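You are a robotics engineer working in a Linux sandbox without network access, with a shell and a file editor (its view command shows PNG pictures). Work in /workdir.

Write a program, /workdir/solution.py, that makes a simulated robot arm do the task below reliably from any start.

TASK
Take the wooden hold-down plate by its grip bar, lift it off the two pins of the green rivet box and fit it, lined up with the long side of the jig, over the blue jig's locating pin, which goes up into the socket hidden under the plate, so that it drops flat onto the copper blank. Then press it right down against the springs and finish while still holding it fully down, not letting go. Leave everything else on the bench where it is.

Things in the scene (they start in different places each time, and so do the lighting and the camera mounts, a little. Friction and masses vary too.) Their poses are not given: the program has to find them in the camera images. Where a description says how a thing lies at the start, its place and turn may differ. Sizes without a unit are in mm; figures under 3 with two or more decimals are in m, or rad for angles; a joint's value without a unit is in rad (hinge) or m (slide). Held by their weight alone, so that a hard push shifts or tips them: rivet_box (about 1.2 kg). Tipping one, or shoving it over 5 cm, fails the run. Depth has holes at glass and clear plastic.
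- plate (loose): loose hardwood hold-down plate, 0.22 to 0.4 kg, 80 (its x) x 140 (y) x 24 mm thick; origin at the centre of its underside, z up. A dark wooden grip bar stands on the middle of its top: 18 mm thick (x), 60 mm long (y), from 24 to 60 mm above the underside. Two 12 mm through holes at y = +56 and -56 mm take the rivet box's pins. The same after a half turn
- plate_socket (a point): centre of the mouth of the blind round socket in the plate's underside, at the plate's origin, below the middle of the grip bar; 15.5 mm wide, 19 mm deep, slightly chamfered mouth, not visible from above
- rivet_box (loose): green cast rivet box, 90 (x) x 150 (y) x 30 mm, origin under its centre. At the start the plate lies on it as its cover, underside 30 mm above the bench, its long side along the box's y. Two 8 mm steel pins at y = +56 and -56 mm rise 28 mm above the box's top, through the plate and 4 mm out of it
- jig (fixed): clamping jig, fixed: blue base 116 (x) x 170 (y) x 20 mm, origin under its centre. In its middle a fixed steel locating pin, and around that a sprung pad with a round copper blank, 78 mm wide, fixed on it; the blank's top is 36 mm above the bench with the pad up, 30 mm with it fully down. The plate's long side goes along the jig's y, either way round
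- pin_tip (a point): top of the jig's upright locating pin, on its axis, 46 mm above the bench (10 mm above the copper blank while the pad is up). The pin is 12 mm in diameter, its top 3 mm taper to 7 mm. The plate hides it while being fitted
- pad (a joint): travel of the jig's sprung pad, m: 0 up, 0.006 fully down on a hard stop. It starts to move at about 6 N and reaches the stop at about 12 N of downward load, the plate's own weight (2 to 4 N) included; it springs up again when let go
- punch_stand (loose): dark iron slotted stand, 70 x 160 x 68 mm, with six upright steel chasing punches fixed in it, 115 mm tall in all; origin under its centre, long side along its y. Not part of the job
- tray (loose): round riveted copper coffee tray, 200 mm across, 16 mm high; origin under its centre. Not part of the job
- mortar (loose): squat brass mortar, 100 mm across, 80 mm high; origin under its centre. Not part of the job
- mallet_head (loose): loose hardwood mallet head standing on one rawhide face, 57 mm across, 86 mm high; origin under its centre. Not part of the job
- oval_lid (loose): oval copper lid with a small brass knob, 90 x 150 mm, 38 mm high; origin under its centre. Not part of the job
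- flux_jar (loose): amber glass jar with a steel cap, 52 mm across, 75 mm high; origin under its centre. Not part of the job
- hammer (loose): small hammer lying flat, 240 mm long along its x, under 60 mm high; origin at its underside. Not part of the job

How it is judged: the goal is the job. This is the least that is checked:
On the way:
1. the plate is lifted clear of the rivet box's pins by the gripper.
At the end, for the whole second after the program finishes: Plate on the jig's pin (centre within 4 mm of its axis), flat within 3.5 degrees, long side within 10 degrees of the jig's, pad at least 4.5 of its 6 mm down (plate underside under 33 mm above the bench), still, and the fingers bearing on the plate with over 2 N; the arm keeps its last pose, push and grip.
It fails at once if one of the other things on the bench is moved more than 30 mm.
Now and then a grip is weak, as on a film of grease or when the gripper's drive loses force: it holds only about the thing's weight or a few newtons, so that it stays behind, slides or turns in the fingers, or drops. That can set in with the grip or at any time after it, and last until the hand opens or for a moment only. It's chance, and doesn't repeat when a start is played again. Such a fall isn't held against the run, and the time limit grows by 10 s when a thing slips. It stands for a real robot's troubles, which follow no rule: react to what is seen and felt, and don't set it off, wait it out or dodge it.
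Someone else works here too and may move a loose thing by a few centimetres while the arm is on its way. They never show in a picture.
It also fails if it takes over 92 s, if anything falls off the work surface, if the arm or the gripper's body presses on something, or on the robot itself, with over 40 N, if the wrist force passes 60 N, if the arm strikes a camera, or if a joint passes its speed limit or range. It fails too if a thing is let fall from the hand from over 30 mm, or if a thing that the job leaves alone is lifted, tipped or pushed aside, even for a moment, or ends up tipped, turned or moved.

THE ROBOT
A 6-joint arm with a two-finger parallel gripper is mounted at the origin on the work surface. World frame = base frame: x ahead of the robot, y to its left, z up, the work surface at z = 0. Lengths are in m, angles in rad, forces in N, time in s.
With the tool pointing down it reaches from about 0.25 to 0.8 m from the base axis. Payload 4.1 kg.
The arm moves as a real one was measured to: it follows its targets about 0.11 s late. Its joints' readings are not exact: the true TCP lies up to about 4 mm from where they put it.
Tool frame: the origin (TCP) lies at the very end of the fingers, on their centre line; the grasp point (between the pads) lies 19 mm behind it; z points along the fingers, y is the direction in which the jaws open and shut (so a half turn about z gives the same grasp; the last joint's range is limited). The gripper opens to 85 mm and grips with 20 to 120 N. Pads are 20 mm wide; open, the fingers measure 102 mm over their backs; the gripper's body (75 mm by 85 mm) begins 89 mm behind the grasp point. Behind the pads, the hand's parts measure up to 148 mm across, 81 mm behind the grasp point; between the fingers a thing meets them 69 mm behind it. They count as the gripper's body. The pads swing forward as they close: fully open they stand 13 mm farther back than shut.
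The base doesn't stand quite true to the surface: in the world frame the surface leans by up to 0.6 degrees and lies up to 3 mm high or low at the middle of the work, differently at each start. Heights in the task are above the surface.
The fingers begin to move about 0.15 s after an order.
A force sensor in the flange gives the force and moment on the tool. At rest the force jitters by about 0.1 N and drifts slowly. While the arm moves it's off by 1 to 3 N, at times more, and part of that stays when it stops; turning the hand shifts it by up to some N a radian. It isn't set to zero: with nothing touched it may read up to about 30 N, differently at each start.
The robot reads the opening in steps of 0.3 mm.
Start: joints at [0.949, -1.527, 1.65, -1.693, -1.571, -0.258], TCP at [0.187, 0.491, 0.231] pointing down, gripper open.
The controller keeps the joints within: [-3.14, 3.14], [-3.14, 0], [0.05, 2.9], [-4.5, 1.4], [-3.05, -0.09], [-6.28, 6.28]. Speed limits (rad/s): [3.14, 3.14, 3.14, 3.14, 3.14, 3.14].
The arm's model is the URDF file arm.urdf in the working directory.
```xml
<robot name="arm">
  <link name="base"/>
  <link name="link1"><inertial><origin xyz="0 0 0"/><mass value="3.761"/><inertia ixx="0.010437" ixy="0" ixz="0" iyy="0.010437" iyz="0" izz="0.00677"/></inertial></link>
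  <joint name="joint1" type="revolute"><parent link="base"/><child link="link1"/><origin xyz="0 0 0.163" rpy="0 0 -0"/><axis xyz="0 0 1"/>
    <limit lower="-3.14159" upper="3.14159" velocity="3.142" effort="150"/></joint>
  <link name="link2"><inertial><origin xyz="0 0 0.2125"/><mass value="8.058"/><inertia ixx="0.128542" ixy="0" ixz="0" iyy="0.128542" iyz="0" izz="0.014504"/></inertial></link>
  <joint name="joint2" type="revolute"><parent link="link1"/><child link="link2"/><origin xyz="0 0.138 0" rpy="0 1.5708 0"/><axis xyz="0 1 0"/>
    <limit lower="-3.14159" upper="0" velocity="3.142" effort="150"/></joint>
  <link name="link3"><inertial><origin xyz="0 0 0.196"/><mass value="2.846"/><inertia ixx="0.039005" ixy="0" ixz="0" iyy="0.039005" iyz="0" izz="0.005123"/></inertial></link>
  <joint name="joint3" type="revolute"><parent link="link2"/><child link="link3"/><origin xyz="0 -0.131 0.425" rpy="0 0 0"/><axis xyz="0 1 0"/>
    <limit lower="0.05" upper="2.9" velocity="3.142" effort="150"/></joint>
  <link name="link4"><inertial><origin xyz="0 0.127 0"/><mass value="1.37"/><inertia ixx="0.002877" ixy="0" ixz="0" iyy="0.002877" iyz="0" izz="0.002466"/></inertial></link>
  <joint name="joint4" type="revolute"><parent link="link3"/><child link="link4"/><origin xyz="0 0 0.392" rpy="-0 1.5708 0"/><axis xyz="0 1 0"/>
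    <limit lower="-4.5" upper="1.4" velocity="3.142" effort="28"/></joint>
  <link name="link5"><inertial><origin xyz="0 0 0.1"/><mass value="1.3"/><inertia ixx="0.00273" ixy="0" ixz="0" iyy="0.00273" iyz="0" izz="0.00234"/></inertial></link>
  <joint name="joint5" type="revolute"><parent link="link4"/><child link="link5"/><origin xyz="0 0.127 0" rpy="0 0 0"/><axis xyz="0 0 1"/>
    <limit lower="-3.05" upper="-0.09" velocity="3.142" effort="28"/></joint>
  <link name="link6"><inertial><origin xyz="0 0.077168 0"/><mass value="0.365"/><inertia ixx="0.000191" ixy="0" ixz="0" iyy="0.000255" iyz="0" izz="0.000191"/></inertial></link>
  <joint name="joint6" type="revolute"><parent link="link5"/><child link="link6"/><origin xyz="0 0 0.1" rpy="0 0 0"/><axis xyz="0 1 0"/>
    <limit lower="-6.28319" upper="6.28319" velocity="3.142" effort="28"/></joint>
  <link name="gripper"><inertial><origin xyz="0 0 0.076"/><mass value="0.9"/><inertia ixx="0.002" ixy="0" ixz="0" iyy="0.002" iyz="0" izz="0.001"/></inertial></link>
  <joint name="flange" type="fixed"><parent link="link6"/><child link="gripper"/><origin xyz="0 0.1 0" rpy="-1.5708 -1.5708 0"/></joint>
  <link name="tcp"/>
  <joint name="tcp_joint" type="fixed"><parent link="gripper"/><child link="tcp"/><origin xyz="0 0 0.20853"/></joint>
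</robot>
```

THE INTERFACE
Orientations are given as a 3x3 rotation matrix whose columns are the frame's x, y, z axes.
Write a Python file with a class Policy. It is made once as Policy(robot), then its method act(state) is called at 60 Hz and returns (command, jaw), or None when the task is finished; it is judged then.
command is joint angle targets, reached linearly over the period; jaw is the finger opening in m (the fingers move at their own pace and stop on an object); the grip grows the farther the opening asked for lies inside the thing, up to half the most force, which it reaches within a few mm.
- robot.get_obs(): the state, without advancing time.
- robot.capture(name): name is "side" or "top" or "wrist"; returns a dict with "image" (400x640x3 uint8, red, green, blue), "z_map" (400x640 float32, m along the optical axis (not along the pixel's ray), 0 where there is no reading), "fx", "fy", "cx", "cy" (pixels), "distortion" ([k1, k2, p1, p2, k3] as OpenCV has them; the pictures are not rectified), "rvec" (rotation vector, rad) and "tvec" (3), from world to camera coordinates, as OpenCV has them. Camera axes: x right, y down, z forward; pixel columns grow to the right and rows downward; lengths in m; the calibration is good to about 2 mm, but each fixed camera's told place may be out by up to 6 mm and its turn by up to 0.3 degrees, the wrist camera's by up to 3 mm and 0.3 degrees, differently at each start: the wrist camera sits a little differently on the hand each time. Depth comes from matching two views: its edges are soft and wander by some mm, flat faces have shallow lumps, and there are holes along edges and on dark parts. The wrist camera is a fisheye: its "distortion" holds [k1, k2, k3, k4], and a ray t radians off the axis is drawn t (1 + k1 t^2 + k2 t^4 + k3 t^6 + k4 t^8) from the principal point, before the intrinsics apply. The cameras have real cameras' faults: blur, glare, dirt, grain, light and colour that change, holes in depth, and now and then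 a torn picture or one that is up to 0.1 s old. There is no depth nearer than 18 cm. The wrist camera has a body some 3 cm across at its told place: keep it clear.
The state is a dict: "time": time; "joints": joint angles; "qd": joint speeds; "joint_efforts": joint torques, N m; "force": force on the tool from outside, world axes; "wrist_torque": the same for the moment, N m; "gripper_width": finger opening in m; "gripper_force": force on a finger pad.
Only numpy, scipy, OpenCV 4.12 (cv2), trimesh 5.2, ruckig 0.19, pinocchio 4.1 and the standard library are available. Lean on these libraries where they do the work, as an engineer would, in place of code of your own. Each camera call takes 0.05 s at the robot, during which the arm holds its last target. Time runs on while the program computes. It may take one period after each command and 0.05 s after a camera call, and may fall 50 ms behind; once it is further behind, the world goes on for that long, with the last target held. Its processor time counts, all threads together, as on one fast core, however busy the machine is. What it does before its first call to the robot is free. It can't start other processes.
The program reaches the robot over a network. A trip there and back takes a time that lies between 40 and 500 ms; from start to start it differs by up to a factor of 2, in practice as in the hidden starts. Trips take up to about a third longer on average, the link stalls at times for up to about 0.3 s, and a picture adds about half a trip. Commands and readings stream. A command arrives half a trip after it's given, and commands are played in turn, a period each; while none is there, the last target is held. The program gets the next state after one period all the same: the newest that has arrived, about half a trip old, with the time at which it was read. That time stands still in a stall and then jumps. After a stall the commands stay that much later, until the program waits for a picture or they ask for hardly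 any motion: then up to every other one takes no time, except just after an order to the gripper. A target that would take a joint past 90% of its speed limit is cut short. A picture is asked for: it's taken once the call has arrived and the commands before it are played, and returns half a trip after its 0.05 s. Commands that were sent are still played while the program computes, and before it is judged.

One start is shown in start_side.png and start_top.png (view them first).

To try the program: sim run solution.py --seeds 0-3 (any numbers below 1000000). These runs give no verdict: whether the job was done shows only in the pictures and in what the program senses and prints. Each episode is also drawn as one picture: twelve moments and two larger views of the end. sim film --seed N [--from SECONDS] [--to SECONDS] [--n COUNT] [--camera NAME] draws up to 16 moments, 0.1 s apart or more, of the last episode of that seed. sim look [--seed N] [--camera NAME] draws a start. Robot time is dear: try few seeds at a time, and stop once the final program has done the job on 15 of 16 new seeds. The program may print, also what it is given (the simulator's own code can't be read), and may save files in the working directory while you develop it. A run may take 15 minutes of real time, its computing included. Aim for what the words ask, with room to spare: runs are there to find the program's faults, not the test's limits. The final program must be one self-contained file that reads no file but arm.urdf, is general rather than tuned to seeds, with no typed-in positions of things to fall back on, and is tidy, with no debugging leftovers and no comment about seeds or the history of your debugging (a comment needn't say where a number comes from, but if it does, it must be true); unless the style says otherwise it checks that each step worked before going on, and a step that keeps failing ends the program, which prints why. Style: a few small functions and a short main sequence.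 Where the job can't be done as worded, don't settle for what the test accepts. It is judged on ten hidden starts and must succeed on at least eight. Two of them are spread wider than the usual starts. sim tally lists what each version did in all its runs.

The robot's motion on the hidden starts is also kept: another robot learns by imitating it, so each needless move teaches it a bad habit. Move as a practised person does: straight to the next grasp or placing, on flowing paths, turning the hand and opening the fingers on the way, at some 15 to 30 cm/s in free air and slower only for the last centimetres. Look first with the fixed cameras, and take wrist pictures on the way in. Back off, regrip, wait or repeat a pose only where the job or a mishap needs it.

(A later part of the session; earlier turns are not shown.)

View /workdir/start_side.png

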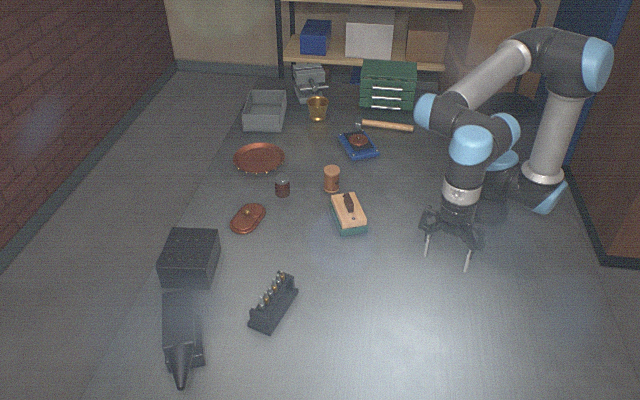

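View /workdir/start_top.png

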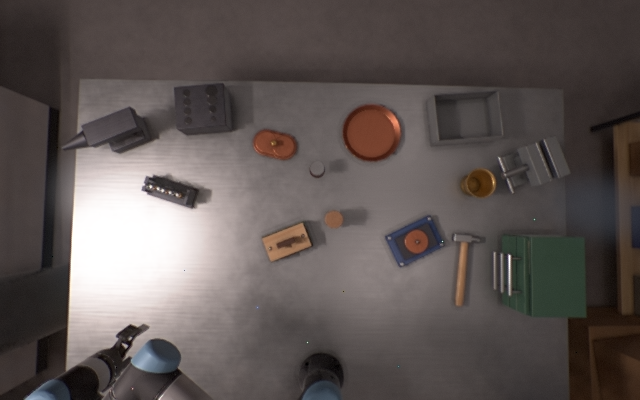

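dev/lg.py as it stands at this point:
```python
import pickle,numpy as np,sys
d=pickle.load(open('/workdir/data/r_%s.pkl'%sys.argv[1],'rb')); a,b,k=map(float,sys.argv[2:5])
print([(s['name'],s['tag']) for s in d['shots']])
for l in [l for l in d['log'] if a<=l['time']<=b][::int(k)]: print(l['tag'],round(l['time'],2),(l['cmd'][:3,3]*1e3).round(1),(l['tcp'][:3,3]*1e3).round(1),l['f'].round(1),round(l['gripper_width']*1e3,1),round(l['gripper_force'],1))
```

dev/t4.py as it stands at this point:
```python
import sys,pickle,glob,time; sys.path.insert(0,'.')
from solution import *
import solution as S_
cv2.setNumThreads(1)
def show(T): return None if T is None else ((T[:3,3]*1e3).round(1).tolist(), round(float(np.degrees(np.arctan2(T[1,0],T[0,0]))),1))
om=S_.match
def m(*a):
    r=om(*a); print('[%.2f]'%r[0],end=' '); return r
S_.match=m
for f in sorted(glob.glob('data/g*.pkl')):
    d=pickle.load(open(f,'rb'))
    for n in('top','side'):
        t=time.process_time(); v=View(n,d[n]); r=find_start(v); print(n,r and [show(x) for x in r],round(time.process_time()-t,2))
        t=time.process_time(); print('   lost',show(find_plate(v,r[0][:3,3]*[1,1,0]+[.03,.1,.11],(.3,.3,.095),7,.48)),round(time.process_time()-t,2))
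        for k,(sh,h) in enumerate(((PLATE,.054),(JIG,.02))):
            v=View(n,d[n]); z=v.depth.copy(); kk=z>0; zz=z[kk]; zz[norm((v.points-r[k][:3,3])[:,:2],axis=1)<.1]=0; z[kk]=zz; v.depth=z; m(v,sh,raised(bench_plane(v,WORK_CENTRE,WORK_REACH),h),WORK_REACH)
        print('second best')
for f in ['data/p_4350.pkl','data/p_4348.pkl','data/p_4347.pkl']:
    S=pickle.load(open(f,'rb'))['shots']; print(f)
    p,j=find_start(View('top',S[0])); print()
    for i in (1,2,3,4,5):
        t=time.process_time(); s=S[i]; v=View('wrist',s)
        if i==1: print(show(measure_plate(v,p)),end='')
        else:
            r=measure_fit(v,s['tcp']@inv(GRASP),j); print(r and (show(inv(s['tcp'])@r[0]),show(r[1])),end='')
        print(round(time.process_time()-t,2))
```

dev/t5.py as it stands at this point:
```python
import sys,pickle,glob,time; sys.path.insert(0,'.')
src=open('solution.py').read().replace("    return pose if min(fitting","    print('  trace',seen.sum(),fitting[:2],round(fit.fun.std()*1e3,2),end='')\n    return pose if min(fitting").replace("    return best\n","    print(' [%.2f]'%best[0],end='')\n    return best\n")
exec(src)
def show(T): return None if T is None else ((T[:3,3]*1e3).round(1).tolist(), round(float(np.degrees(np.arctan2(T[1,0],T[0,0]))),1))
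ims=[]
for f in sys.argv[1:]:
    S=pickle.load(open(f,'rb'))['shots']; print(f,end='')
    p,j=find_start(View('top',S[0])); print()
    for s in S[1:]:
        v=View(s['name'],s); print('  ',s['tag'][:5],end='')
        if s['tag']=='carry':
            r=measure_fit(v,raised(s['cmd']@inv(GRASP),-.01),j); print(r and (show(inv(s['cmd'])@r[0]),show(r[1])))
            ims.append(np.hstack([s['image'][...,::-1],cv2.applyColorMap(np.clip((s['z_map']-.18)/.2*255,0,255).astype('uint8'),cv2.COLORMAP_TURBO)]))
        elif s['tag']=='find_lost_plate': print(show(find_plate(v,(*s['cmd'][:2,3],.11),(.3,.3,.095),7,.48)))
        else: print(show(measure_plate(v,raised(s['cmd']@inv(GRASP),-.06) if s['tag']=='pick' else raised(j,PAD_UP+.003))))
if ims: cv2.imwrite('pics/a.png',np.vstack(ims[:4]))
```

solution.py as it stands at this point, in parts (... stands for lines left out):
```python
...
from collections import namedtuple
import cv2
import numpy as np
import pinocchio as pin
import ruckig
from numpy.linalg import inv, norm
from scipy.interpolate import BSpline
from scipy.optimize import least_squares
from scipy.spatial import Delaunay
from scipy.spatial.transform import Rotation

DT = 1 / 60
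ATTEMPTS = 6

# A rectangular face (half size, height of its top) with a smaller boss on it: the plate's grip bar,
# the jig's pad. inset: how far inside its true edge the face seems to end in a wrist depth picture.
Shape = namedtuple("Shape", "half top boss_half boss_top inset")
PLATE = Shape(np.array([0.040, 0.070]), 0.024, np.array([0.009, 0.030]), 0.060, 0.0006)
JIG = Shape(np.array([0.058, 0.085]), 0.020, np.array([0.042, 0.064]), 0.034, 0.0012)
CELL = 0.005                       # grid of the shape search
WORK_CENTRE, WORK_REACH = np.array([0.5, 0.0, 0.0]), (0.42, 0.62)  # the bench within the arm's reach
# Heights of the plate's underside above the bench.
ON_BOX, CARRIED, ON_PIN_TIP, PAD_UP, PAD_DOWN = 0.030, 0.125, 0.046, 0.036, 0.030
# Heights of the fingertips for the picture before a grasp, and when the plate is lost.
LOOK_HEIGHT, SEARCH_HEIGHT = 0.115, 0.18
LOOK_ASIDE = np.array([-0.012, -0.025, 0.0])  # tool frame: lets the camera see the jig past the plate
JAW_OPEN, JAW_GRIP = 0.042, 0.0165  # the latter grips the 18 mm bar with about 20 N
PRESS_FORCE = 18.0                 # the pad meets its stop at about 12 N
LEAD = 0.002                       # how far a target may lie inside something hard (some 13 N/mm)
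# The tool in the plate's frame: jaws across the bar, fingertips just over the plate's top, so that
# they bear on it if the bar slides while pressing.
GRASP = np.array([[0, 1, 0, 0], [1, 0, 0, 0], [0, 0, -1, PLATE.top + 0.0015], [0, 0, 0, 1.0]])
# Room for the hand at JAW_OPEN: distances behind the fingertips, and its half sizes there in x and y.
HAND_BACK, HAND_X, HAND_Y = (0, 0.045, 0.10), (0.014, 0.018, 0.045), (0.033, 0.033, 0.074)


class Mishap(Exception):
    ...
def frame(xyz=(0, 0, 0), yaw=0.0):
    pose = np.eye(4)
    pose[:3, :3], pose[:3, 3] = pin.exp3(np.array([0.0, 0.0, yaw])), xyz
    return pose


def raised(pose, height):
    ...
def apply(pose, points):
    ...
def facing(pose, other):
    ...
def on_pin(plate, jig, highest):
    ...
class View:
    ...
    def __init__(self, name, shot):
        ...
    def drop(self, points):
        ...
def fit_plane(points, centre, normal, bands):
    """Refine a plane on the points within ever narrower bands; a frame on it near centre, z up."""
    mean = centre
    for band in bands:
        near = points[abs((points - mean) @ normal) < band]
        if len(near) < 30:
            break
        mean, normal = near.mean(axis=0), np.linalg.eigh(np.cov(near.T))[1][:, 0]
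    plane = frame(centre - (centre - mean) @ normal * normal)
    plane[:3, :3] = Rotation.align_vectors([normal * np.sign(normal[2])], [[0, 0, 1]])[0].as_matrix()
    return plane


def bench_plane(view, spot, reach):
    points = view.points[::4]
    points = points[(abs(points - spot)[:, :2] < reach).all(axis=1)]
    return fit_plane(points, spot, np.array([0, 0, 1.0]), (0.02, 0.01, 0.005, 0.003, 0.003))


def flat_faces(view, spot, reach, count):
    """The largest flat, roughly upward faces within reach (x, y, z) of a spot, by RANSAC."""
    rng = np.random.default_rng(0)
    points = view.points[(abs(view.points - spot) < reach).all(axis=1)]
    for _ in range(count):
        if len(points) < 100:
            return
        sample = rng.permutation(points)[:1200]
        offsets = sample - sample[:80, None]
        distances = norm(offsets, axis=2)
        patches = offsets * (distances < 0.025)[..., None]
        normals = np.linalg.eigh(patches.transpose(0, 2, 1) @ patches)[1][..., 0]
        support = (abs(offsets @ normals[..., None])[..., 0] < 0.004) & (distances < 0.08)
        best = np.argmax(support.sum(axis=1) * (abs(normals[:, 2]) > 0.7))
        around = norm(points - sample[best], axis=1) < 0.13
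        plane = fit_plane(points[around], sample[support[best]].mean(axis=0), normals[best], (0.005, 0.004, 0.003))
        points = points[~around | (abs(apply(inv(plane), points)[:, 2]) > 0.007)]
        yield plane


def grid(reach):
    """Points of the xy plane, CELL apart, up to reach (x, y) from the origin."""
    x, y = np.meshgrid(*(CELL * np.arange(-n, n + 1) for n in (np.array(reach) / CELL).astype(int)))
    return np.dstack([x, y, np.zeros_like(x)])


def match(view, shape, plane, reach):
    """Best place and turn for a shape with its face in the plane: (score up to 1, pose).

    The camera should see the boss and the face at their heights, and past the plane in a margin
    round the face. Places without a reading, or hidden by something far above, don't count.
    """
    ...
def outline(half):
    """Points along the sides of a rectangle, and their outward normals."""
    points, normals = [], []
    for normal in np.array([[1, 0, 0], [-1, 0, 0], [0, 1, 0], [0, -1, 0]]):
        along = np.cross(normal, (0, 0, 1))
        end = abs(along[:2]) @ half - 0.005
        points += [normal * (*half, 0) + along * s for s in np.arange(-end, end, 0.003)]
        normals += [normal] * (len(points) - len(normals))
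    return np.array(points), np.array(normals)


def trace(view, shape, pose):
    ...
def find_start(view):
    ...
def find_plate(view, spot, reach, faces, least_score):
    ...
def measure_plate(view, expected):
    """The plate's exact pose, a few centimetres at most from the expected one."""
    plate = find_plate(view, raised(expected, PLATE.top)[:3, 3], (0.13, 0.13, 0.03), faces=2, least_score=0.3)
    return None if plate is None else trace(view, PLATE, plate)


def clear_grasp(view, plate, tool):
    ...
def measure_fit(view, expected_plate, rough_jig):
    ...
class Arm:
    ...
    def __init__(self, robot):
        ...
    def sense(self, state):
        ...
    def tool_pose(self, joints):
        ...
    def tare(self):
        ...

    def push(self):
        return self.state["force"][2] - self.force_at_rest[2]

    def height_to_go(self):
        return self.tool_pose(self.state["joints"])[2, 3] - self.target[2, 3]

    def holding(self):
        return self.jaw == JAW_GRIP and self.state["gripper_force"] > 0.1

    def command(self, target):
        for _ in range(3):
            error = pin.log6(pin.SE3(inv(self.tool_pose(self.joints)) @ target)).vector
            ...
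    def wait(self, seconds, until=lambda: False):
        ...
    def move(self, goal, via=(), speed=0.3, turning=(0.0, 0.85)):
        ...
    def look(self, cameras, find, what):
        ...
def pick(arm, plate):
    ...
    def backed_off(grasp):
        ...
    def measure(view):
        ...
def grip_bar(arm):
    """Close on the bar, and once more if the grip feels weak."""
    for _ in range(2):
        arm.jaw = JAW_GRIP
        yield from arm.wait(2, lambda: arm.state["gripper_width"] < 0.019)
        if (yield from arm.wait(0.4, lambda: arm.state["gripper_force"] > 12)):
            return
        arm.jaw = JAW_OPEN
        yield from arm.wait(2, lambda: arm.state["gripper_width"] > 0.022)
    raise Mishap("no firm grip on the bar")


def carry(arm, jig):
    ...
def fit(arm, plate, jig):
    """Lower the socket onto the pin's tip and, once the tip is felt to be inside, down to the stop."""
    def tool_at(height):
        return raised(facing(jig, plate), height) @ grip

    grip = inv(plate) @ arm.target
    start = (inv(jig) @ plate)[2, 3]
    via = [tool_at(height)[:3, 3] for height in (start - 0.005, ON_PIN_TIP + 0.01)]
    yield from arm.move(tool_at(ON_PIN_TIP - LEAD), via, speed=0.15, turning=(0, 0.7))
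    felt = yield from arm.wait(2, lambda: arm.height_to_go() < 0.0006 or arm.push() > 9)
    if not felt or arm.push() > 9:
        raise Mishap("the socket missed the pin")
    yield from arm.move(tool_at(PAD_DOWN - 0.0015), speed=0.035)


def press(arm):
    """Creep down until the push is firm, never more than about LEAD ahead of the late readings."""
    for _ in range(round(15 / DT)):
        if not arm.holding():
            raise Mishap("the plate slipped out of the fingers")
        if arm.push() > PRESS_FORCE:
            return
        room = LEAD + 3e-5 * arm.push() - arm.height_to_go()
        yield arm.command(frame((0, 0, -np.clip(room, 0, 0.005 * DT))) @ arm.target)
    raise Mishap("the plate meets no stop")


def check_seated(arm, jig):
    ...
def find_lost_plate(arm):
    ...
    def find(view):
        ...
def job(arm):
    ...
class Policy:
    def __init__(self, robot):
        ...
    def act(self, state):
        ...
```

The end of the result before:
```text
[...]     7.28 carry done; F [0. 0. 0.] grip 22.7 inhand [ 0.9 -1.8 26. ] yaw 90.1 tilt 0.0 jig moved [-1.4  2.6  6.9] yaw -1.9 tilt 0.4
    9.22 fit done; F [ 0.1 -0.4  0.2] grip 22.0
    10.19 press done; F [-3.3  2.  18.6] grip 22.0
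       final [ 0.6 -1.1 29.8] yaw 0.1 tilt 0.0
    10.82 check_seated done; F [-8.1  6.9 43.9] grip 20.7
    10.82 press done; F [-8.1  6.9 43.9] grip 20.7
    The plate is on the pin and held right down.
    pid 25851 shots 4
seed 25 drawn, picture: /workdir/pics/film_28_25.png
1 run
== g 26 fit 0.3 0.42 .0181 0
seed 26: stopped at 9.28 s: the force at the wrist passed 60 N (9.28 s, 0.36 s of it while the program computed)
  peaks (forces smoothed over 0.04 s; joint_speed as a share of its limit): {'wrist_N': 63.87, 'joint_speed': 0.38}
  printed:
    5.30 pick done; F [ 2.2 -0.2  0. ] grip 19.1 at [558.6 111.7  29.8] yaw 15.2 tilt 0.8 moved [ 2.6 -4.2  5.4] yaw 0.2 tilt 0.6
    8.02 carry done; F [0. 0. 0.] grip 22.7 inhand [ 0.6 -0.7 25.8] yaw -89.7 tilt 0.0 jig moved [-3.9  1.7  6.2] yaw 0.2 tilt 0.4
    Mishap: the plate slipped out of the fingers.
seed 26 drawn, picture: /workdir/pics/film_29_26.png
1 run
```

```bash
cd /workdir; sim film --seed 26 --from 8.2 --to 9.28 --n 12 --camera wrist; python3 dev/lg.py 25851 9.3 11 3; python3 dev/t5.py data/r_23832.pkl;  python3 dev/lg.py 23832 14 16 5; python3 - <<'E'
import pickle,cv2,numpy as np
S=pickle.load(open('/workdir/data/r_23832.pkl','rb'))['shots']
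cv2.imwrite('/workdir/pics/a.png',np.vstack([np.hstack([s['image'][...,::-1] for s in S[k:k+3]]) for k in (2,5)]))
E
```

View /workdir/pics/a.png

View /workdir/pics/part_2_26.png

```text
picture: /workdir/pics/part_2_26.png
[('top', ''), ('wrist', 'pick'), ('wrist', 'carry'), ('wrist', 'check_seated')]
press 9.31 [ 390.6 -198.    58.1] [ 390.7 -197.9   64.6] [-1.3  0.9  7.8] 18.1 22.0
press 9.36 [ 390.6 -198.    58.1] [ 390.8 -198.1   63.1] [-1.1 -0.2  8.3] 18.1 22.0
press 9.41 [ 390.6 -198.    58.1] [ 390.8 -198.2   61.5] [-1.3 -1.   8.8] 18.1 22.0
press 9.46 [ 390.6 -198.    58. ] [ 390.8 -198.2   60. ] [-1.3 -0.5  9.6] 18.1 22.0
press 9.51 [ 390.6 -198.    57.7] [ 390.8 -198.2   59.1] [-1.4 -0.2 10.1] 18.1 22.0
press 9.56 [ 390.6 -198.    57.5] [ 390.8 -198.3   58.7] [-1.9  0.1 10.2] 18.1 22.0
press 9.61 [ 390.6 -198.    57.2] [ 390.8 -198.3   58.5] [-1.7  0.3 10.6] 18.1 22.0
press 9.66 [ 390.6 -198.    57. ] [ 390.8 -198.3   58.5] [-2.   0.2 10.7] 18.1 22.0
press 9.71 [ 390.6 -198.    56.7] [ 390.8 -198.3   58.5] [-1.9  0.2 10.7] 18.1 22.0
press 9.76 [ 390.6 -198.    56.5] [ 390.8 -198.3   58.4] [-2.1  0.4 10.7] 18.1 22.0
press 9.81 [ 390.6 -198.    56.2] [ 390.8 -198.3   58.4] [-2.   0.3 10.9] 18.1 22.0
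press 9.86 [ 390.6 -198.    56. ] [ 390.8 -198.3   58.2] [-2.3  0.3 10.9] 18.1 22.0
press 9.91 [ 390.6 -198.    55.7] [ 390.8 -198.3   58. ] [-2.2  0.4 11.2] 18.1 22.0
press 9.96 [ 390.6 -198.    55.5] [ 390.8 -198.3   57.8] [-2.3  0.5 11.4] 18.1 22.0
press 10.01 [ 390.6 -198.    55.2] [ 390.8 -198.3   57.5] [-2.3  0.5 12. ] 18.1 22.0
press 10.06 [ 390.6 -198.    55. ] [ 390.8 -198.3   57.3] [-2.7  0.8 11.9] 18.1 22.0
press 10.11 [ 390.6 -198.    54.7] [ 390.8 -198.3   57. ] [-2.6  0.7 12.2] 18.1 22.0
press 10.16 [ 390.6 -198.    54.5] [ 390.8 -198.3   56.8] [-2.9  1.  14. ] 18.1 22.0
check_seated 10.21 [ 390.6 -198.    54.4] [ 390.9 -198.3   56.7] [-3.7  2.2 20. ] 18.1 22.0
check_seated 10.26 [ 390.6 -198.    54.4] [ 391.1 -198.4   56.7] [-4.5  3.5 24. ] 18.1 22.0
check_seated 10.31 [ 390.6 -198.    54.4] [ 391.2 -198.5   56.6] [-5.1  3.9 28.1] 18.1 22.0
check_seated 10.36 [ 390.6 -198.    54.4] [ 391.3 -198.6   56.5] [-5.7  4.9 32. ] 18.1 22.0
data/r_23832.pkl [0.72] [0.74]
   pick [0.66] [0.02]  trace 98 [58 39] 0.56([576.7, 105.8, 33.1], 152.6)
   find_ [0.35] [0.09] [0.08] [0.13] [0.20] [0.11] [0.09]None
   find_ [0.36] [0.10] [0.16] [-0.00] [0.15] [-0.00] [0.01]None
   find_ [0.17] [0.05] [0.10] [0.08] [0.05] [0.08] [0.10]None
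   find_ [0.53] [0.34] [0.04] [0.20] [0.13] [0.05] [0.11]([566.9, -53.1, 15.9], 157.7)
   pick [0.61] [0.39]  trace 79 [45 34] 0.51([562.4, -51.3, 13.9], 153.0)
   carry [0.56] [0.11]  trace 94 [68 26] 0.47 [0.39]  trace 100 [60 40] 0.46(([1.4, 2.4, 40.1], -90.3), ([640.5, -100.6, 3.9], 154.1))
   check [0.56] [0.15]  trace 96 [67 28] 0.73([641.3, -100.5, 33.7], 154.0)
[('top', ''), ('wrist', 'pick'), ('wrist', 'find_lost_plate'), ('top', 'find_lost_plate'), ('side', 'find_lost_plate'), ('wrist', 'find_lost_plate'), ('wrist', 'pick'), ('wrist', 'carry'), ('wrist', 'check_seated')]
pick 14.02 [550.7 -44.7  49. ] [550.9 -44.9  49.9] [-7.5  1.1 14.2] 20.5 54.9
pick 14.1 [550.7 -44.7  49. ] [550.9 -44.9  49.9] [-7.6  0.8 14.3] 20.5 54.9
pick 14.18 [550.7 -44.7  49. ] [550.9 -44.9  49.9] [-7.8  1.3 14. ] 20.5 54.9
pick 14.26 [550.7 -44.7  49. ] [550.9 -44.9  49.9] [-7.6  1.  14.2] 20.5 54.9
pick 14.34 [550.7 -44.7  49. ] [550.9 -44.9  49.9] [-7.6  0.9 14.3] 20.5 54.9
pick 14.43 [550.7 -44.7  49. ] [550.9 -44.9  49.9] [-7.8  1.2 14.1] 20.5 54.9
pick 14.51 [550.7 -44.7  49. ] [550.9 -44.9  49.9] [-7.6  1.2 14.2] 20.5 54.9
pick 14.6 [550.7 -44.7  49. ] [550.9 -44.9  49.9] [-7.6  1.  14.2] 20.5 54.9
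pick 14.68 [550.7 -44.7  49. ] [550.9 -44.9  49.9] [-7.8  1.  14.2] 20.5 54.9
pick 14.77 [550.7 -44.7  49. ] [550.9 -44.9  49.9] [-7.8  1.  14.4] 20.5 54.9
pick 14.85 [550.7 -44.7  49. ] [550.9 -44.9  49.9] [-7.7  1.  14.4] 20.5 54.9
pick 14.93 [550.7 -44.7  49. ] [550.9 -44.9  49.9] [-7.9  1.  14.3] 20.5 54.9
pick 15.01 [550.7 -44.7  49. ] [550.9 -44.9  49.9] [-7.6  1.1 14.2] 20.5 54.9
pick 15.1 [550.7 -44.7  49. ] [550.9 -44.9  49.9] [-7.7  1.  14. ] 20.5 54.9
carry 15.18 [550.7 -44.7  49. ] [550.9 -44.9  49.9] [-7.7  1.1 14.1] 20.5 54.9
carry 15.27 [550.7 -44.7  49.9] [550.9 -44.9  49.9] [-7.8  0.9 14.2] 20.5 54.9
carry 15.34 [550.7 -44.7  54.2] [550.9 -44.9  49.9] [-7.8  0.8 14. ] 20.5 54.9
carry 15.43 [550.7 -44.7  63.8] [550.9 -44.9  49.9] [-7.8  1.  14.2] 20.5 54.9
carry 15.51 [550.7 -44.7  79. ] [550.9 -44.9  49.9] [-7.6  0.9 14.3] 20.5 54.9
carry 15.59 [550.7 -44.7  99.1] [550.9 -44.9  50. ] [-6.5  0.7 12. ] 20.1 54.5
carry 15.68 [551.  -45.  121.4] [551.  -44.9  51.2] [ 0.5 -0.4  4.3] 19.8 53.6
carry 15.76 [555.  -48.3 143.1] [550.8 -44.8  56. ] [ 2.1 -0.8 -0.7] 17.7 49.5
carry 15.85 [568.7 -59.9 154.2] [550.2 -44.6  66.8] [ 0.1  0.5 -4.4] 17.1 19.9
carry 15.93 [585.4 -73.9 154.2] [550.4 -44.7  80.9] [-1.5  0.8 -4.9] 17.1 20.0
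```

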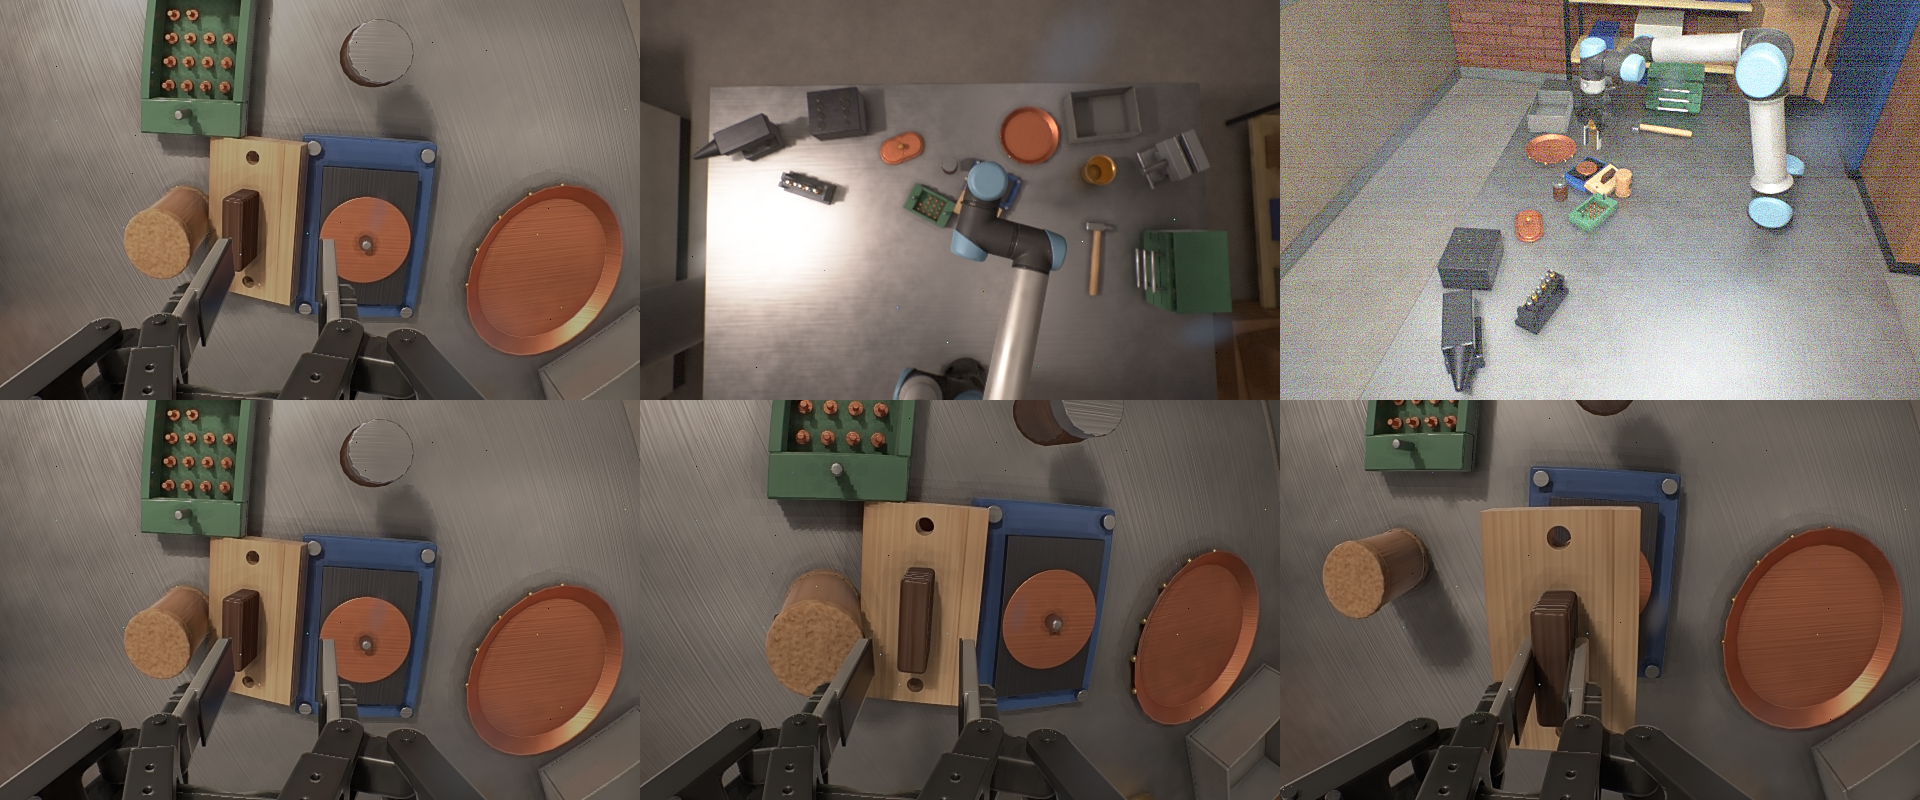

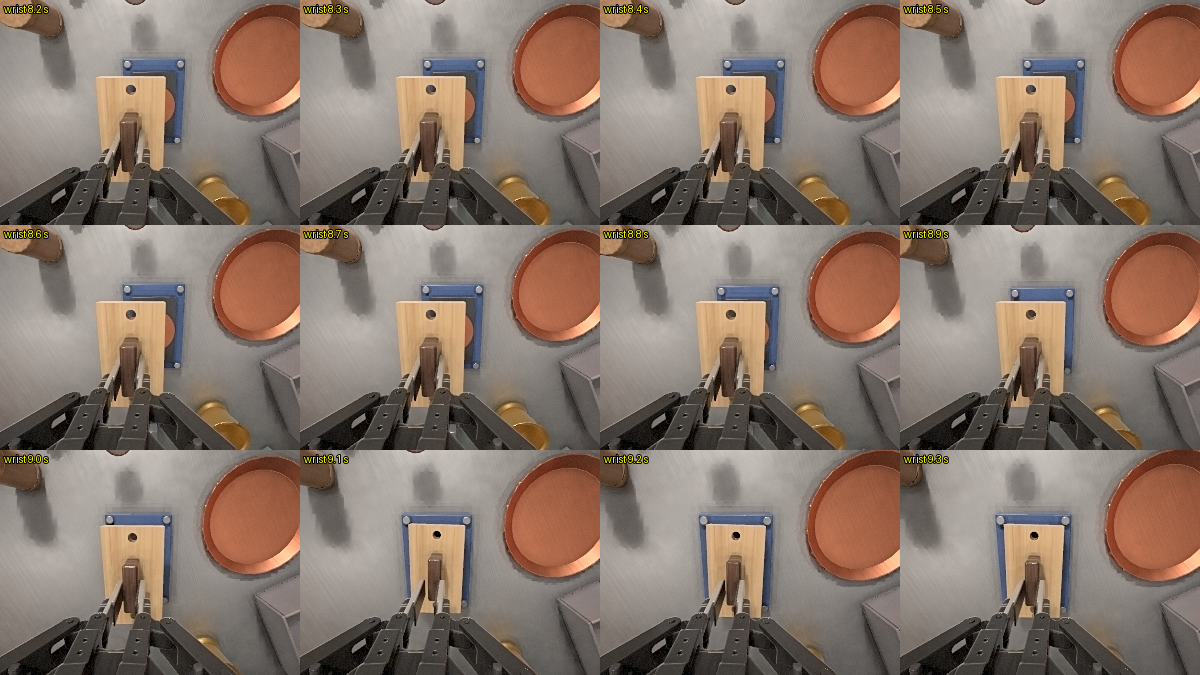

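```bash
cd /workdir; python3 - <<'E'
s=open('solution.py').read()
s=s.replace('''        around = norm(points - sample[best], axis=1) < 0.13
        plane = fit_plane(points[around], sample[support[best]].mean(axis=0), normals[best], (0.005, 0.004, 0.003))
        points = points[~around | (abs(apply(inv(plane), points)[:, 2]) > 0.007)]
''','''        centre = sample[support[best]].mean(axis=0)
        away = norm(points - centre, axis=1)
        plane = fit_plane(points[away < 0.06], centre, normals[best], (0.005, 0.004, 0.003, 0.003, 0.002))
        points = points[(away > 0.13) | (abs(apply(inv(plane), points)[:, 2]) > 0.007)]
''')
s=s.replace('''    return None if plate is None else trace(view, PLATE, plate)
''','''    if plate is None:
        return None
    top = raised(plate, PLATE.top)
    local = apply(inv(top), view.points)
    face = local[(abs(local[:, :2]) < PLATE.half - 0.008).all(axis=1)]
    top = top @ fit_plane(face, np.zeros(3), UP, (0.005, 0.003, 0.002))
    return trace(view, PLATE, raised(top, -PLATE.top))
''')
s=s.replace("fit_plane(points, spot, np.array([0, 0, 1.0]),","fit_plane(points, spot, UP,").replace("[normal * np.sign(normal[2])], [[0, 0, 1]])","normal * np.sign(normal[2]), UP)").replace("np.cross(normal, (0, 0, 1))","np.cross(normal, UP)").replace("pin.exp3(np.array([0.0, 0.0, yaw]))","pin.exp3(yaw * UP)")
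s=s.replace("ATTEMPTS = 6\n","ATTEMPTS = 6\nUP = np.array([0.0, 0.0, 1.0])\n")
s=s.replace("LEAD = 0.002                       # how far a target may lie inside something hard (some 13 N/mm)\n","")
s=s.replace("ON_PIN_TIP - LEAD","ON_PIN_TIP - 0.002").replace("PAD_DOWN - 0.0015), speed","PAD_DOWN - 0.8 * arm.lead()), speed")
s=s.replace("room = LEAD + 3e-5 * arm.push() - arm.height_to_go()","room = arm.lead() - arm.height_to_go()")
s=s.replace("never more than about LEAD ahead of the late readings","never far ahead of the readings, which come late")
s=s.replace("round(15 / DT)","round(25 / DT)")
s=s.replace('''    def holding(self):''','''    def lead(self):
        """How far a target may lie inside something hard, for some 30 N; the arm is softer farther out."""
        return 0.0035 * norm(self.target[:2, 3])

    def holding(self):''')
s=s.replace('''        yield from arm.wait(2, lambda: arm.state["gripper_width"] < 0.019)
        if (yield from arm.wait(0.4,''','''        yield from arm.wait(2, lambda: arm.state["gripper_width"] < 0.028)
        if (yield from arm.wait(0.6,''').replace('arm.state["gripper_width"] > 0.022','arm.state["gripper_width"] > 0.03')
open('solution.py','w').write(s)
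E
export OMP_NUM_THREADS=1 OPENBLAS_NUM_THREADS=1; python3 dev/t5.py data/r_23832.pkl data/r_20932.pkl data/r_24867.pkl data/r_19058.pkl data/r_12821.pkl;  python3 dev/t4.py | grep lost
```

```text
data/r_23832.pkl [0.72] [0.74]
   pick [0.66] [0.02]  trace 98 [58 40] 0.56([576.6, 105.8, 33.1], 152.6)
   find_ [0.35] [0.02] [0.03] [0.20] [0.13] [0.19] [0.13]None
   find_ [0.36] [0.10] [0.07] [0.15] [0.14] [-0.02] [0.02]None
   find_ [0.21] [0.08] [0.10] [0.10] [0.09] [0.06] [0.03]None
   find_ [0.52] [0.34] [0.03] [0.19] [0.13] [0.06] [0.15]([567.1, -53.2, 15.9], 157.8)
   pick [0.61] [0.39]  trace 79 [45 34] 0.53([562.5, -51.3, 14.0], 153.0)
   carry [0.56] [0.13]  trace 94 [68 26] 0.47 [0.39]  trace 100 [60 40] 0.46(([1.4, 2.4, 40.0], -90.3), ([640.5, -100.6, 3.9], 154.1))
   check [0.56] [0.15]  trace 96 [67 28] 0.73([641.3, -100.4, 33.7], 154.0)
data/r_20932.pkl [0.69] [0.80]
   pick [0.71] [0.10]  trace 115 [70 45] 0.42([506.2, -216.5, 29.6], 11.4)
   carry [0.44] [0.11]  trace 93 [63 30] 0.43 [0.45]  trace 103 [60 43] 0.51(([0.3, 0.3, 25.7], 89.8), ([545.2, 281.0, -1.9], 23.9))
   find_ [0.43] [0.59] [0.03] [0.28] [0.11] [0.10] [0.15]([457.6, 228.6, -0.9], 22.5)
   pick [0.43] [0.05]  trace 101 [78 23] 0.52([540.5, 289.6, 8.8], 24.0)
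   carry [0.45] [0.11]  trace 92 [63 28] 0.47 [0.44]  trace 101 [60 41] 0.51(([0.8, 1.0, 25.7], 90.0), ([545.5, 281.2, -1.9], 24.1))
   check [0.45] [0.13]  trace 92 [64 27] 0.48([546.3, 281.5, 28.4], 24.3)
data/r_24867.pkl [0.65] [0.81]
   pick [0.67] [0.08]  trace 104 [66 38] 0.44([470.9, -237.1, 28.9], 1.4)
   find_ [0.74] [0.17] [0.28] [0.09] [0.17] [0.03] [0.10]([356.2, -172.7, -0.5], 172.5)
   pick [0.12] [0.07]None
   carry [0.44] [0.17]  trace 89 [60 29] 0.45 [0.44]  trace 102 [57 45] 0.53(([0.3, -2.9, 26.0], -89.9), ([396.0, 252.9, 2.1], 152.3))
   check [0.44] [0.17]  trace 91 [60 30] 0.82([396.7, 252.9, 31.8], 152.5)
data/r_19058.pkl [0.74] [0.77]
   pick [0.70] [-0.04]  trace 117 [73 44] 0.52([618.2, -310.1, 37.0], 2.6)
   find_ [0.73] [0.10] [0.05] [0.08] [0.18] [0.17] [0.13]([617.9, -309.4, 36.9], -0.0)
   pick [0.70] [-0.05]  trace 114 [71 42] 0.47([618.0, -309.7, 37.0], 2.8)
   carry [0.47] [0.10]  trace 92 [63 29] 0.49 [0.42]  trace 105 [62 43] 0.52(([0.4, -0.0, 25.7], 90.3), ([439.3, 94.2, 1.4], 34.2))
   check [0.45] [0.17]  trace 93 [63 30] 0.36([440.2, 94.6, 31.5], 34.4)
data/r_12821.pkl [0.71] [0.79]
   pick [0.74] [0.17]  trace 107 [62 45] 0.46([498.0, -370.0, 37.3], 170.1)
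   carry [0.46] [0.13]  trace 95 [65 30] 0.5 [0.43]  trace 103 [59 44] 0.5(([0.8, -0.6, 25.7], 90.0), ([575.8, 205.0, 4.3], 25.0))
   check [0.44] [0.08]  trace 95 [64 30] 0.89([576.7, 205.3, 34.7], 25.1)
[0.35] [0.72] [0.08] [-0.04] [0.14] [-0.03] [-0.00]    lost ([443.6, -224.8, 31.2], 7.5) 0.39
[0.43] [0.45] [0.16] [0.21] [0.11] [0.01] [0.19]    lost None 0.38
[0.76] [0.29] [0.34] [-0.04] [0.05] [0.02] [0.04]    lost ([438.4, 261.5, 35.2], 150.0) 0.31
[0.35] [0.63] [0.11] [0.29] [0.21] [0.18] [0.07]    lost ([431.1, 265.5, 25.2], 150.3) 0.32
[0.68] [0.39] [0.25] [0.38] [-0.04] [0.22] [0.11]    lost ([483.1, 282.7, 31.5], 150.0) 0.44
[0.63] [0.29] [0.08] [0.02] [0.03] [0.13] [0.17]    lost ([490.1, 289.0, 25.5], 150.0) 0.43
[0.26] [0.72] [0.21] [0.00] [0.25] [-0.01] [0.15]    lost ([406.0, -130.3, 29.1], 30.0) 0.3
[0.28] [0.17] [0.52] [0.11] [0.04] [0.05] [0.03]    lost ([407.6, -137.0, 32.8], 29.9) 0.3
```

```bash
cd /workdir; python3 - <<'E'
s=open('solution.py').read()
a=s.index("def flat_faces"); b=s.index("def grid")
s=s[:a]+'''def flat_faces(view, spot, reach, count):
    """The largest flat, roughly upward faces within reach (x, y, z) of a spot, by RANSAC."""
    points = view.points[(abs(view.points - spot) < reach).all(axis=1)]
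    if len(points) < 200:
        return
    sample = np.random.default_rng(0).permutation(points)[:500 * count]
    seeds = sample[:30 * count]
    offsets = sample - seeds[:, None]
    distances = norm(offsets, axis=2)
    patches = offsets * (distances < 0.02)[..., None]
    normals = np.linalg.eigh(patches.transpose(0, 2, 1) @ patches)[1][..., 0]
    support = (abs(offsets @ normals[..., None])[..., 0] < 0.004) & (distances < 0.08)
    sizes = support.sum(axis=1) * (abs(normals[:, 2]) > 0.7)
    for _ in range(count):
        best = np.argmax(sizes)
        if sizes[best] == 0:
            return
        centre = sample[support[best]].mean(axis=0)
        around = points[norm(points - centre, axis=1) < 0.06]
        plane = fit_plane(around, centre, normals[best], (0.005, 0.004, 0.003, 0.003, 0.002))
        yield plane
        local = apply(inv(plane), seeds)
        sizes[(abs(local[:, 2]) < 0.005) & (norm(local, axis=1) < 0.1) & (abs(normals @ plane[:3, 2]) > 0.98)] = 0
        sizes[best] = 0


'''+s[b:]
s=s.replace("faces=2,","faces=3,").replace("faces=7,","faces=8,")
open('solution.py','w').write(s)
E
sed -i 's/,7,.48/,8,.48/' dev/t4.py dev/t5.py
sed -i "s/raised(s\['cmd'\]@inv(GRASP),-.06) if/raised(s['cmd']@inv(GRASP),-.07) if/" dev/t5.py
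export OMP_NUM_THREADS=1 OPENBLAS_NUM_THREADS=1; python3 dev/t5.py data/r_*.pkl | grep -v '^data' | cut -c1-150;  python3 dev/t4.py | grep -A8 -E 'lost|4350' | grep -vE 'second|top|side'
```

```text
   pick [0.75] [0.77] [0.75]  trace 116 [73 43] 0.47([590.7, 196.5, 28.1], 148.4)
   carry [0.48] [0.47] [0.32]  trace 94 [65 29] 0.47 [0.41]  trace 103 [61 42] 0.51(([0.8, 1.2, 25.8], -90.2), ([366.9, -270.5, -2.3], 155.1))
   check [0.47] [0.47] [0.46]  trace 96 [65 31] 0.36([367.2, -271.1, 27.4], 155.0)
   pick [0.72] [0.71] [0.74]  trace 103 [59 44] 0.48([546.1, -231.0, 35.7], 158.7)
   carry [0.44] [0.45] [0.46]  trace 92 [62 30] 0.51 [0.39]  trace 101 [60 41] 0.5(([0.5, -0.4, 25.8], -90.0), ([582.2, 211.6, 3.7], 154.2))
   check [0.46] [0.45] [0.46]  trace 93 [63 30] 0.44([582.9, 212.0, 33.9], 154.2)
   pick [0.71] [0.74] [0.70]  trace 104 [58 46] 0.57([591.7, 81.3, 31.8], 156.6)
   carry [0.45] [0.45] [0.46]  trace 92 [63 29] 0.44 [0.43]  trace 103 [60 43] 0.47(([1.0, -2.1, 26.0], 89.9), ([575.0, -138.0, 1.0], 24.2))
   check [0.45] [0.45] [0.46]  trace 93 [64 29] 0.36([576.0, -138.2, 31.0], 24.2)
   pick [0.73] [0.72] [0.16]  trace 104 [58 46] 0.48([570.3, -49.5, 32.4], 164.4)
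   carry [0.44] [0.47] [0.45]  trace 95 [64 31] 0.5 [0.38]  trace 94 [54 40] 0.49(([0.3, 1.6, 25.8], -89.8), ([523.5, 194.7, 3.1], 146.3))
   check [0.45] [0.46] [0.44]  trace 95 [64 31] 0.3([524.3, 195.0, 33.2], 146.4)
   pick [0.70] [0.72] [0.72]  trace 104 [60 44] 0.46([572.5, -158.4, 32.3], 25.7)
   carry [0.46] [0.44] [0.45]  trace 95 [64 31] 0.46 [0.44]  trace 101 [58 43] 0.5(([0.2, 0.6, 25.8], 90.0), ([631.4, 174.9, 1.3], 15.6))
   check [0.46] [0.47] [0.44]  trace 94 [64 30] 0.33([632.2, 175.4, 31.6], 15.6)
   pick [0.75] [0.73] [0.18]  trace 114 [70 44] 0.47([512.7, 361.4, 33.8], 149.4)
   carry [0.46] [0.44] [0.47]  trace 92 [63 29] 0.46 [0.43]  trace 102 [60 42] 0.51(([1.2, -2.9, 25.9], -89.7), ([604.9, -234.9, -0.3], 170.2))
   check [0.47] [0.47] [0.46]  trace 93 [63 29] 0.51([605.5, -235.6, 29.3], 170.4)
   pick [0.69] [0.73] [0.15]  trace 107 [62 45] 0.48([498.0, -370.0, 37.3], 170.1)
   carry [0.45] [0.48] [0.48]  trace 95 [65 30] 0.5 [0.43]  trace 103 [59 44] 0.5(([0.8, -0.6, 25.7], 90.0), ([575.8, 205.0, 4.3], 25.0))
   check [0.44] [0.44] [0.44]  trace 95 [64 30] 0.91([576.7, 205.2, 34.7], 25.0)
   pick [0.75] [0.76] [0.75]  trace 112 [69 43] 0.47([578.6, 182.7, 36.2], 171.5)
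   carry [0.45] [0.46] [0.45]  trace 90 [62 28] 0.41 [0.43]  trace 102 [59 43] 0.44(([0.6, -0.4, 25.8], 90.0), ([476.8, -138.4, 2.6], 8.3))
   check [0.44] [0.47] [0.45]  trace 93 [62 31] 0.43([477.6, -139.1, 32.5], 8.4)
   pick [0.71] [0.71] [0.71]  trace 117 [73 44] 0.52([618.2, -310.1, 37.0], 2.6)
   find_ [0.73] [0.73] [0.16] [0.73] [0.73] [0.07] [0.06] [0.10]([618.7, -310.8, 37.0], 7.5)
   pick [0.69] [0.69] [0.06]  trace 114 [71 42] 0.45([618.0, -309.7, 37.0], 2.8)
   carry [0.47] [0.46] [0.16]  trace 92 [63 29] 0.5 [0.42]  trace 105 [62 43] 0.52(([0.4, -0.0, 25.7], 90.3), ([439.3, 94.2, 1.4], 34.2))
   check [0.45] [0.47] [0.46]  trace 93 [63 30] 0.37([440.3, 94.6, 31.5], 34.4)
   pick [0.74] [0.72] [0.73]  trace 115 [70 45] 0.42([506.2, -216.4, 29.6], 11.4)
   carry [0.45] [0.48] [0.46]  trace 93 [63 30] 0.43 [0.45]  trace 103 [60 43] 0.51(([0.3, 0.3, 25.6], 89.9), ([545.2, 281.0, -1.9], 23.9))
   find_ [0.44] [0.57] [0.51] [0.13] [0.29] [0.22] [0.20] [0.19]([456.8, 231.0, -1.0], 22.5)
   pick [0.62] [0.44] [0.57]  trace 85 [43 42] 0.47([457.5, 230.1, -1.6], 24.5)
   carry [0.45] [0.46] [0.46]  trace 92 [63 28] 0.46 [0.44]  trace 101 [60 41] 0.51(([0.8, 1.0, 25.7], 90.0), ([545.5, 281.2, -1.9], 24.1))
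   check [0.45] [0.45] [0.46]  trace 93 [64 29] 0.49([546.3, 281.5, 28.4], 24.4)
   pick [0.75] [0.75] [0.73]  trace 122 [86 36] 0.47([504.9, 132.1, 34.9], 154.1)
   carry [0.45] [0.45] [0.47]  trace 95 [65 30] 0.51 [0.40]  trace 104 [61 43] 0.46(([0.7, 0.4, 25.2], -90.0), ([488.0, -191.3, 6.6], 161.2))
   carry [0.47] [0.46] [0.46]  trace 95 [65 30] 0.39 [0.43]  trace 103 [60 43] 0.53(([0.8, 0.4, 25.1], -89.9), ([488.0, -191.5, 6.5], 161.4))
   check [0.45] [0.45] [0.46]  trace 95 [65 30] 0.42([488.7, -191.7, 36.8], 161.4)
   pick [0.66] [0.68] [0.64]  trace 98 [57 39] 0.56([576.7, 105.8, 33.1], 152.6)
   find_ [0.34] [0.56] [0.34] [0.14] [0.09] [0.25] [0.15] [0.14]([565.5, -54.5, 15.7], 157.8)
   find_ [0.39] [0.10] [0.02] [0.08] [0.37] [0.36] [0.17] [0.36]None
   find_ [0.24] [0.13] [0.22] [0.24] [0.17] [0.21] [0.10] [0.15]None
   find_ [0.36] [0.54] [0.18] [0.20] [0.12] [0.20] [0.34] [0.23]([566.1, -53.6, 15.7], 157.8)
   pick [0.61] [0.39] [0.21]  trace 80 [45 35] 0.51([562.4, -51.3, 13.9], 153.0)
   carry [0.56] [0.56] [0.57]  trace 94 [68 26] 0.48 [0.39]  trace 100 [60 40] 0.46(([1.4, 2.4, 40.0], -90.2), ([640.5, -100.6, 3.9], 154.1))
   check [0.55] [0.56] [0.49]  trace 96 [67 28] 0.73([641.3, -100.5, 33.7], 154.0)
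   pick [0.66] [0.66] [0.65]  trace 104 [66 38] 0.45([471.0, -237.1, 28.8], 1.3)
   find_ [0.78] [0.38] [0.71] [0.73] [0.74] [0.77] [0.74] [0.08]([354.4, -173.2, -0.5], 172.5)
   pick [0.73] [0.72] [0.69]  trace 122 [85 37] 0.5([354.3, -172.3, -2.1], 174.3)
   carry [0.45] [0.47] [0.38]  trace 89 [60 29] 0.45 [0.44]  trace 102 [57 45] 0.53(([0.3, -2.9, 26.1], -89.9), ([396.0, 252.9, 2.1], 152.3))
   check [0.44] [0.44] [0.44]  trace 91 [60 30] 0.83([396.6, 253.0, 31.8], 152.5)
   pick [0.72] [0.74] [0.69]  trace 106 [65 41] 0.52([397.1, 160.6, 32.6], 171.5)
   carry [0.45] [0.46] [0.45]  trace 94 [64 30] 0.48 [0.44]  trace 101 [60 39] 0.59(([0.9, -1.8, 25.9], 90.1), ([387.7, -198.1, 3.7], 20.6))
   check [0.47] [0.46] [0.45]  trace 94 [64 30] 0.35([389.2, -198.8, 33.5], 20.7)
   pick [0.78] [0.71] [0.70]  trace 109 [64 45] 0.41([441.1, -221.2, 27.6], 6.3)
   carry [0.45] [0.47] [0.46]  trace 94 [64 30] 0.53 [0.41]  trace 101 [62 39] 0.44(([0.4, -0.1, 25.8], -90.4), ([513.5, 127.6, -0.9], 157.1))
   check [0.46] [0.48] [0.45]  trace 93 [63 29] 0.46([514.3, 127.9, 29.4], 157.1)
   pick [0.74] [0.71] [0.73]  trace 112 [68 44] 0.46([405.2, -142.9, 32.6], 31.8)
   carry [0.44] [0.45] [0.46]  trace 93 [64 29] 0.46 [0.43]  trace 100 [55 45] 0.48(([-0.1, -2.1, 26.1], -90.3), ([579.7, 188.1, 2.1], 174.6))
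   carry [0.43] [0.43] [0.46]  trace 93 [64 29] 0.44 [0.42]  trace 100 [54 46] 0.47(([0.0, -2.1, 26.0], -90.3), ([579.8, 188.4, 2.1], 174.6))
   check [0.46] [0.46] [0.46]  trace 93 [64 29] 0.35([580.7, 188.6, 32.0], 174.4)
   pick [0.72] [0.73] [0.14]  trace 102 [56 46] 0.54([427.4, 258.5, 35.6], 147.8)
   carry [0.48] [0.48] [0.45]  trace 96 [65 31] 0.49 [0.39]  trace 96 [56 40] 0.53(([0.7, 0.7, 25.7], 89.9), ([483.2, -70.8, 3.2], 16.6))
   check [0.46] [0.44] [0.46]  trace 96 [65 31] 0.38([484.5, -71.1, 33.6], 16.6)
   pick [0.73] [0.69] [0.72]  trace 103 [57 45] 0.86([475.6, 277.3, 31.9], 152.6)
   carry [0.48] [0.45] [0.48]  trace 93 [65 28] 0.52 [0.41]  trace 100 [60 40] 0.46(([0.6, 0.5, 25.9], -90.0), ([494.7, -70.8, -1.0], 150.0))
   check [0.47] [0.49] [0.45]  trace 95 [65 30] 0.46([495.4, -71.3, 29.0], 149.9)
[0.39] [0.26] [0.72] [0.65] [0.29] [0.32] [0.17] [0.60]    lost ([446.7, -227.0, 30.7], 7.6) 0.4
[0.42] [0.24] [0.40] [0.23] [0.09] [0.52] [0.28] [0.14]    lost ([441.2, -211.9, 32.5], 7.4) 0.35
[0.75] [0.72] [0.27] [0.75] [0.16] [0.26] [0.12] [0.32]    lost ([439.9, 265.1, 35.6], 150.0) 0.4
[0.65] [0.35] [0.66] [0.18] [0.14] [0.56] [0.12] [0.32]    lost ([429.4, 265.3, 27.3], 150.0) 0.37
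[0.72] [0.40] [0.27] [0.37] [0.26] [0.40] [0.18] [0.63]    lost ([483.2, 279.3, 31.1], 150.0) 0.41
[0.60] [0.28] [0.29] [0.29] [0.39] [0.63] [0.30] [0.29]    lost ([486.7, 288.1, 24.1], 150.0) 0.4
[0.40] [0.25] [0.72] [0.29] [0.19] [0.67] [0.29] [0.25]    lost ([409.7, -132.0, 29.6], 30.0) 0.42
[0.24] [0.24] [0.26] [0.40] [0.36] [0.24] [0.26] [0.13]    lost None 0.4
data/p_4350.pkl
[0.72] [0.80] 
[0.73] [0.74] [0.74] ([427.3, 258.5, 35.6], 147.5)0.17
[0.50] [0.50] [0.49] [0.37] (([2.5, 0.8, 30.3], 89.6), ([483.8, -70.8, 3.4], 16.4))0.24
[0.49] [0.49] [0.49] [0.38] (([2.6, 0.7, 30.3], 89.6), ([483.8, -70.9, 3.4], 16.4))0.24
[0.50] [0.49] [0.27] [0.23] (([2.6, 0.7, 30.3], 89.6), ([484.3, -70.6, 3.8], 16.5))0.23
[0.50] [0.49] [0.49] [0.24] (([2.8, 0.3, 30.2], 89.7), ([484.2, -70.4, 3.6], 16.6))0.23
data/p_4348.pkl
[0.74] [0.79]
```

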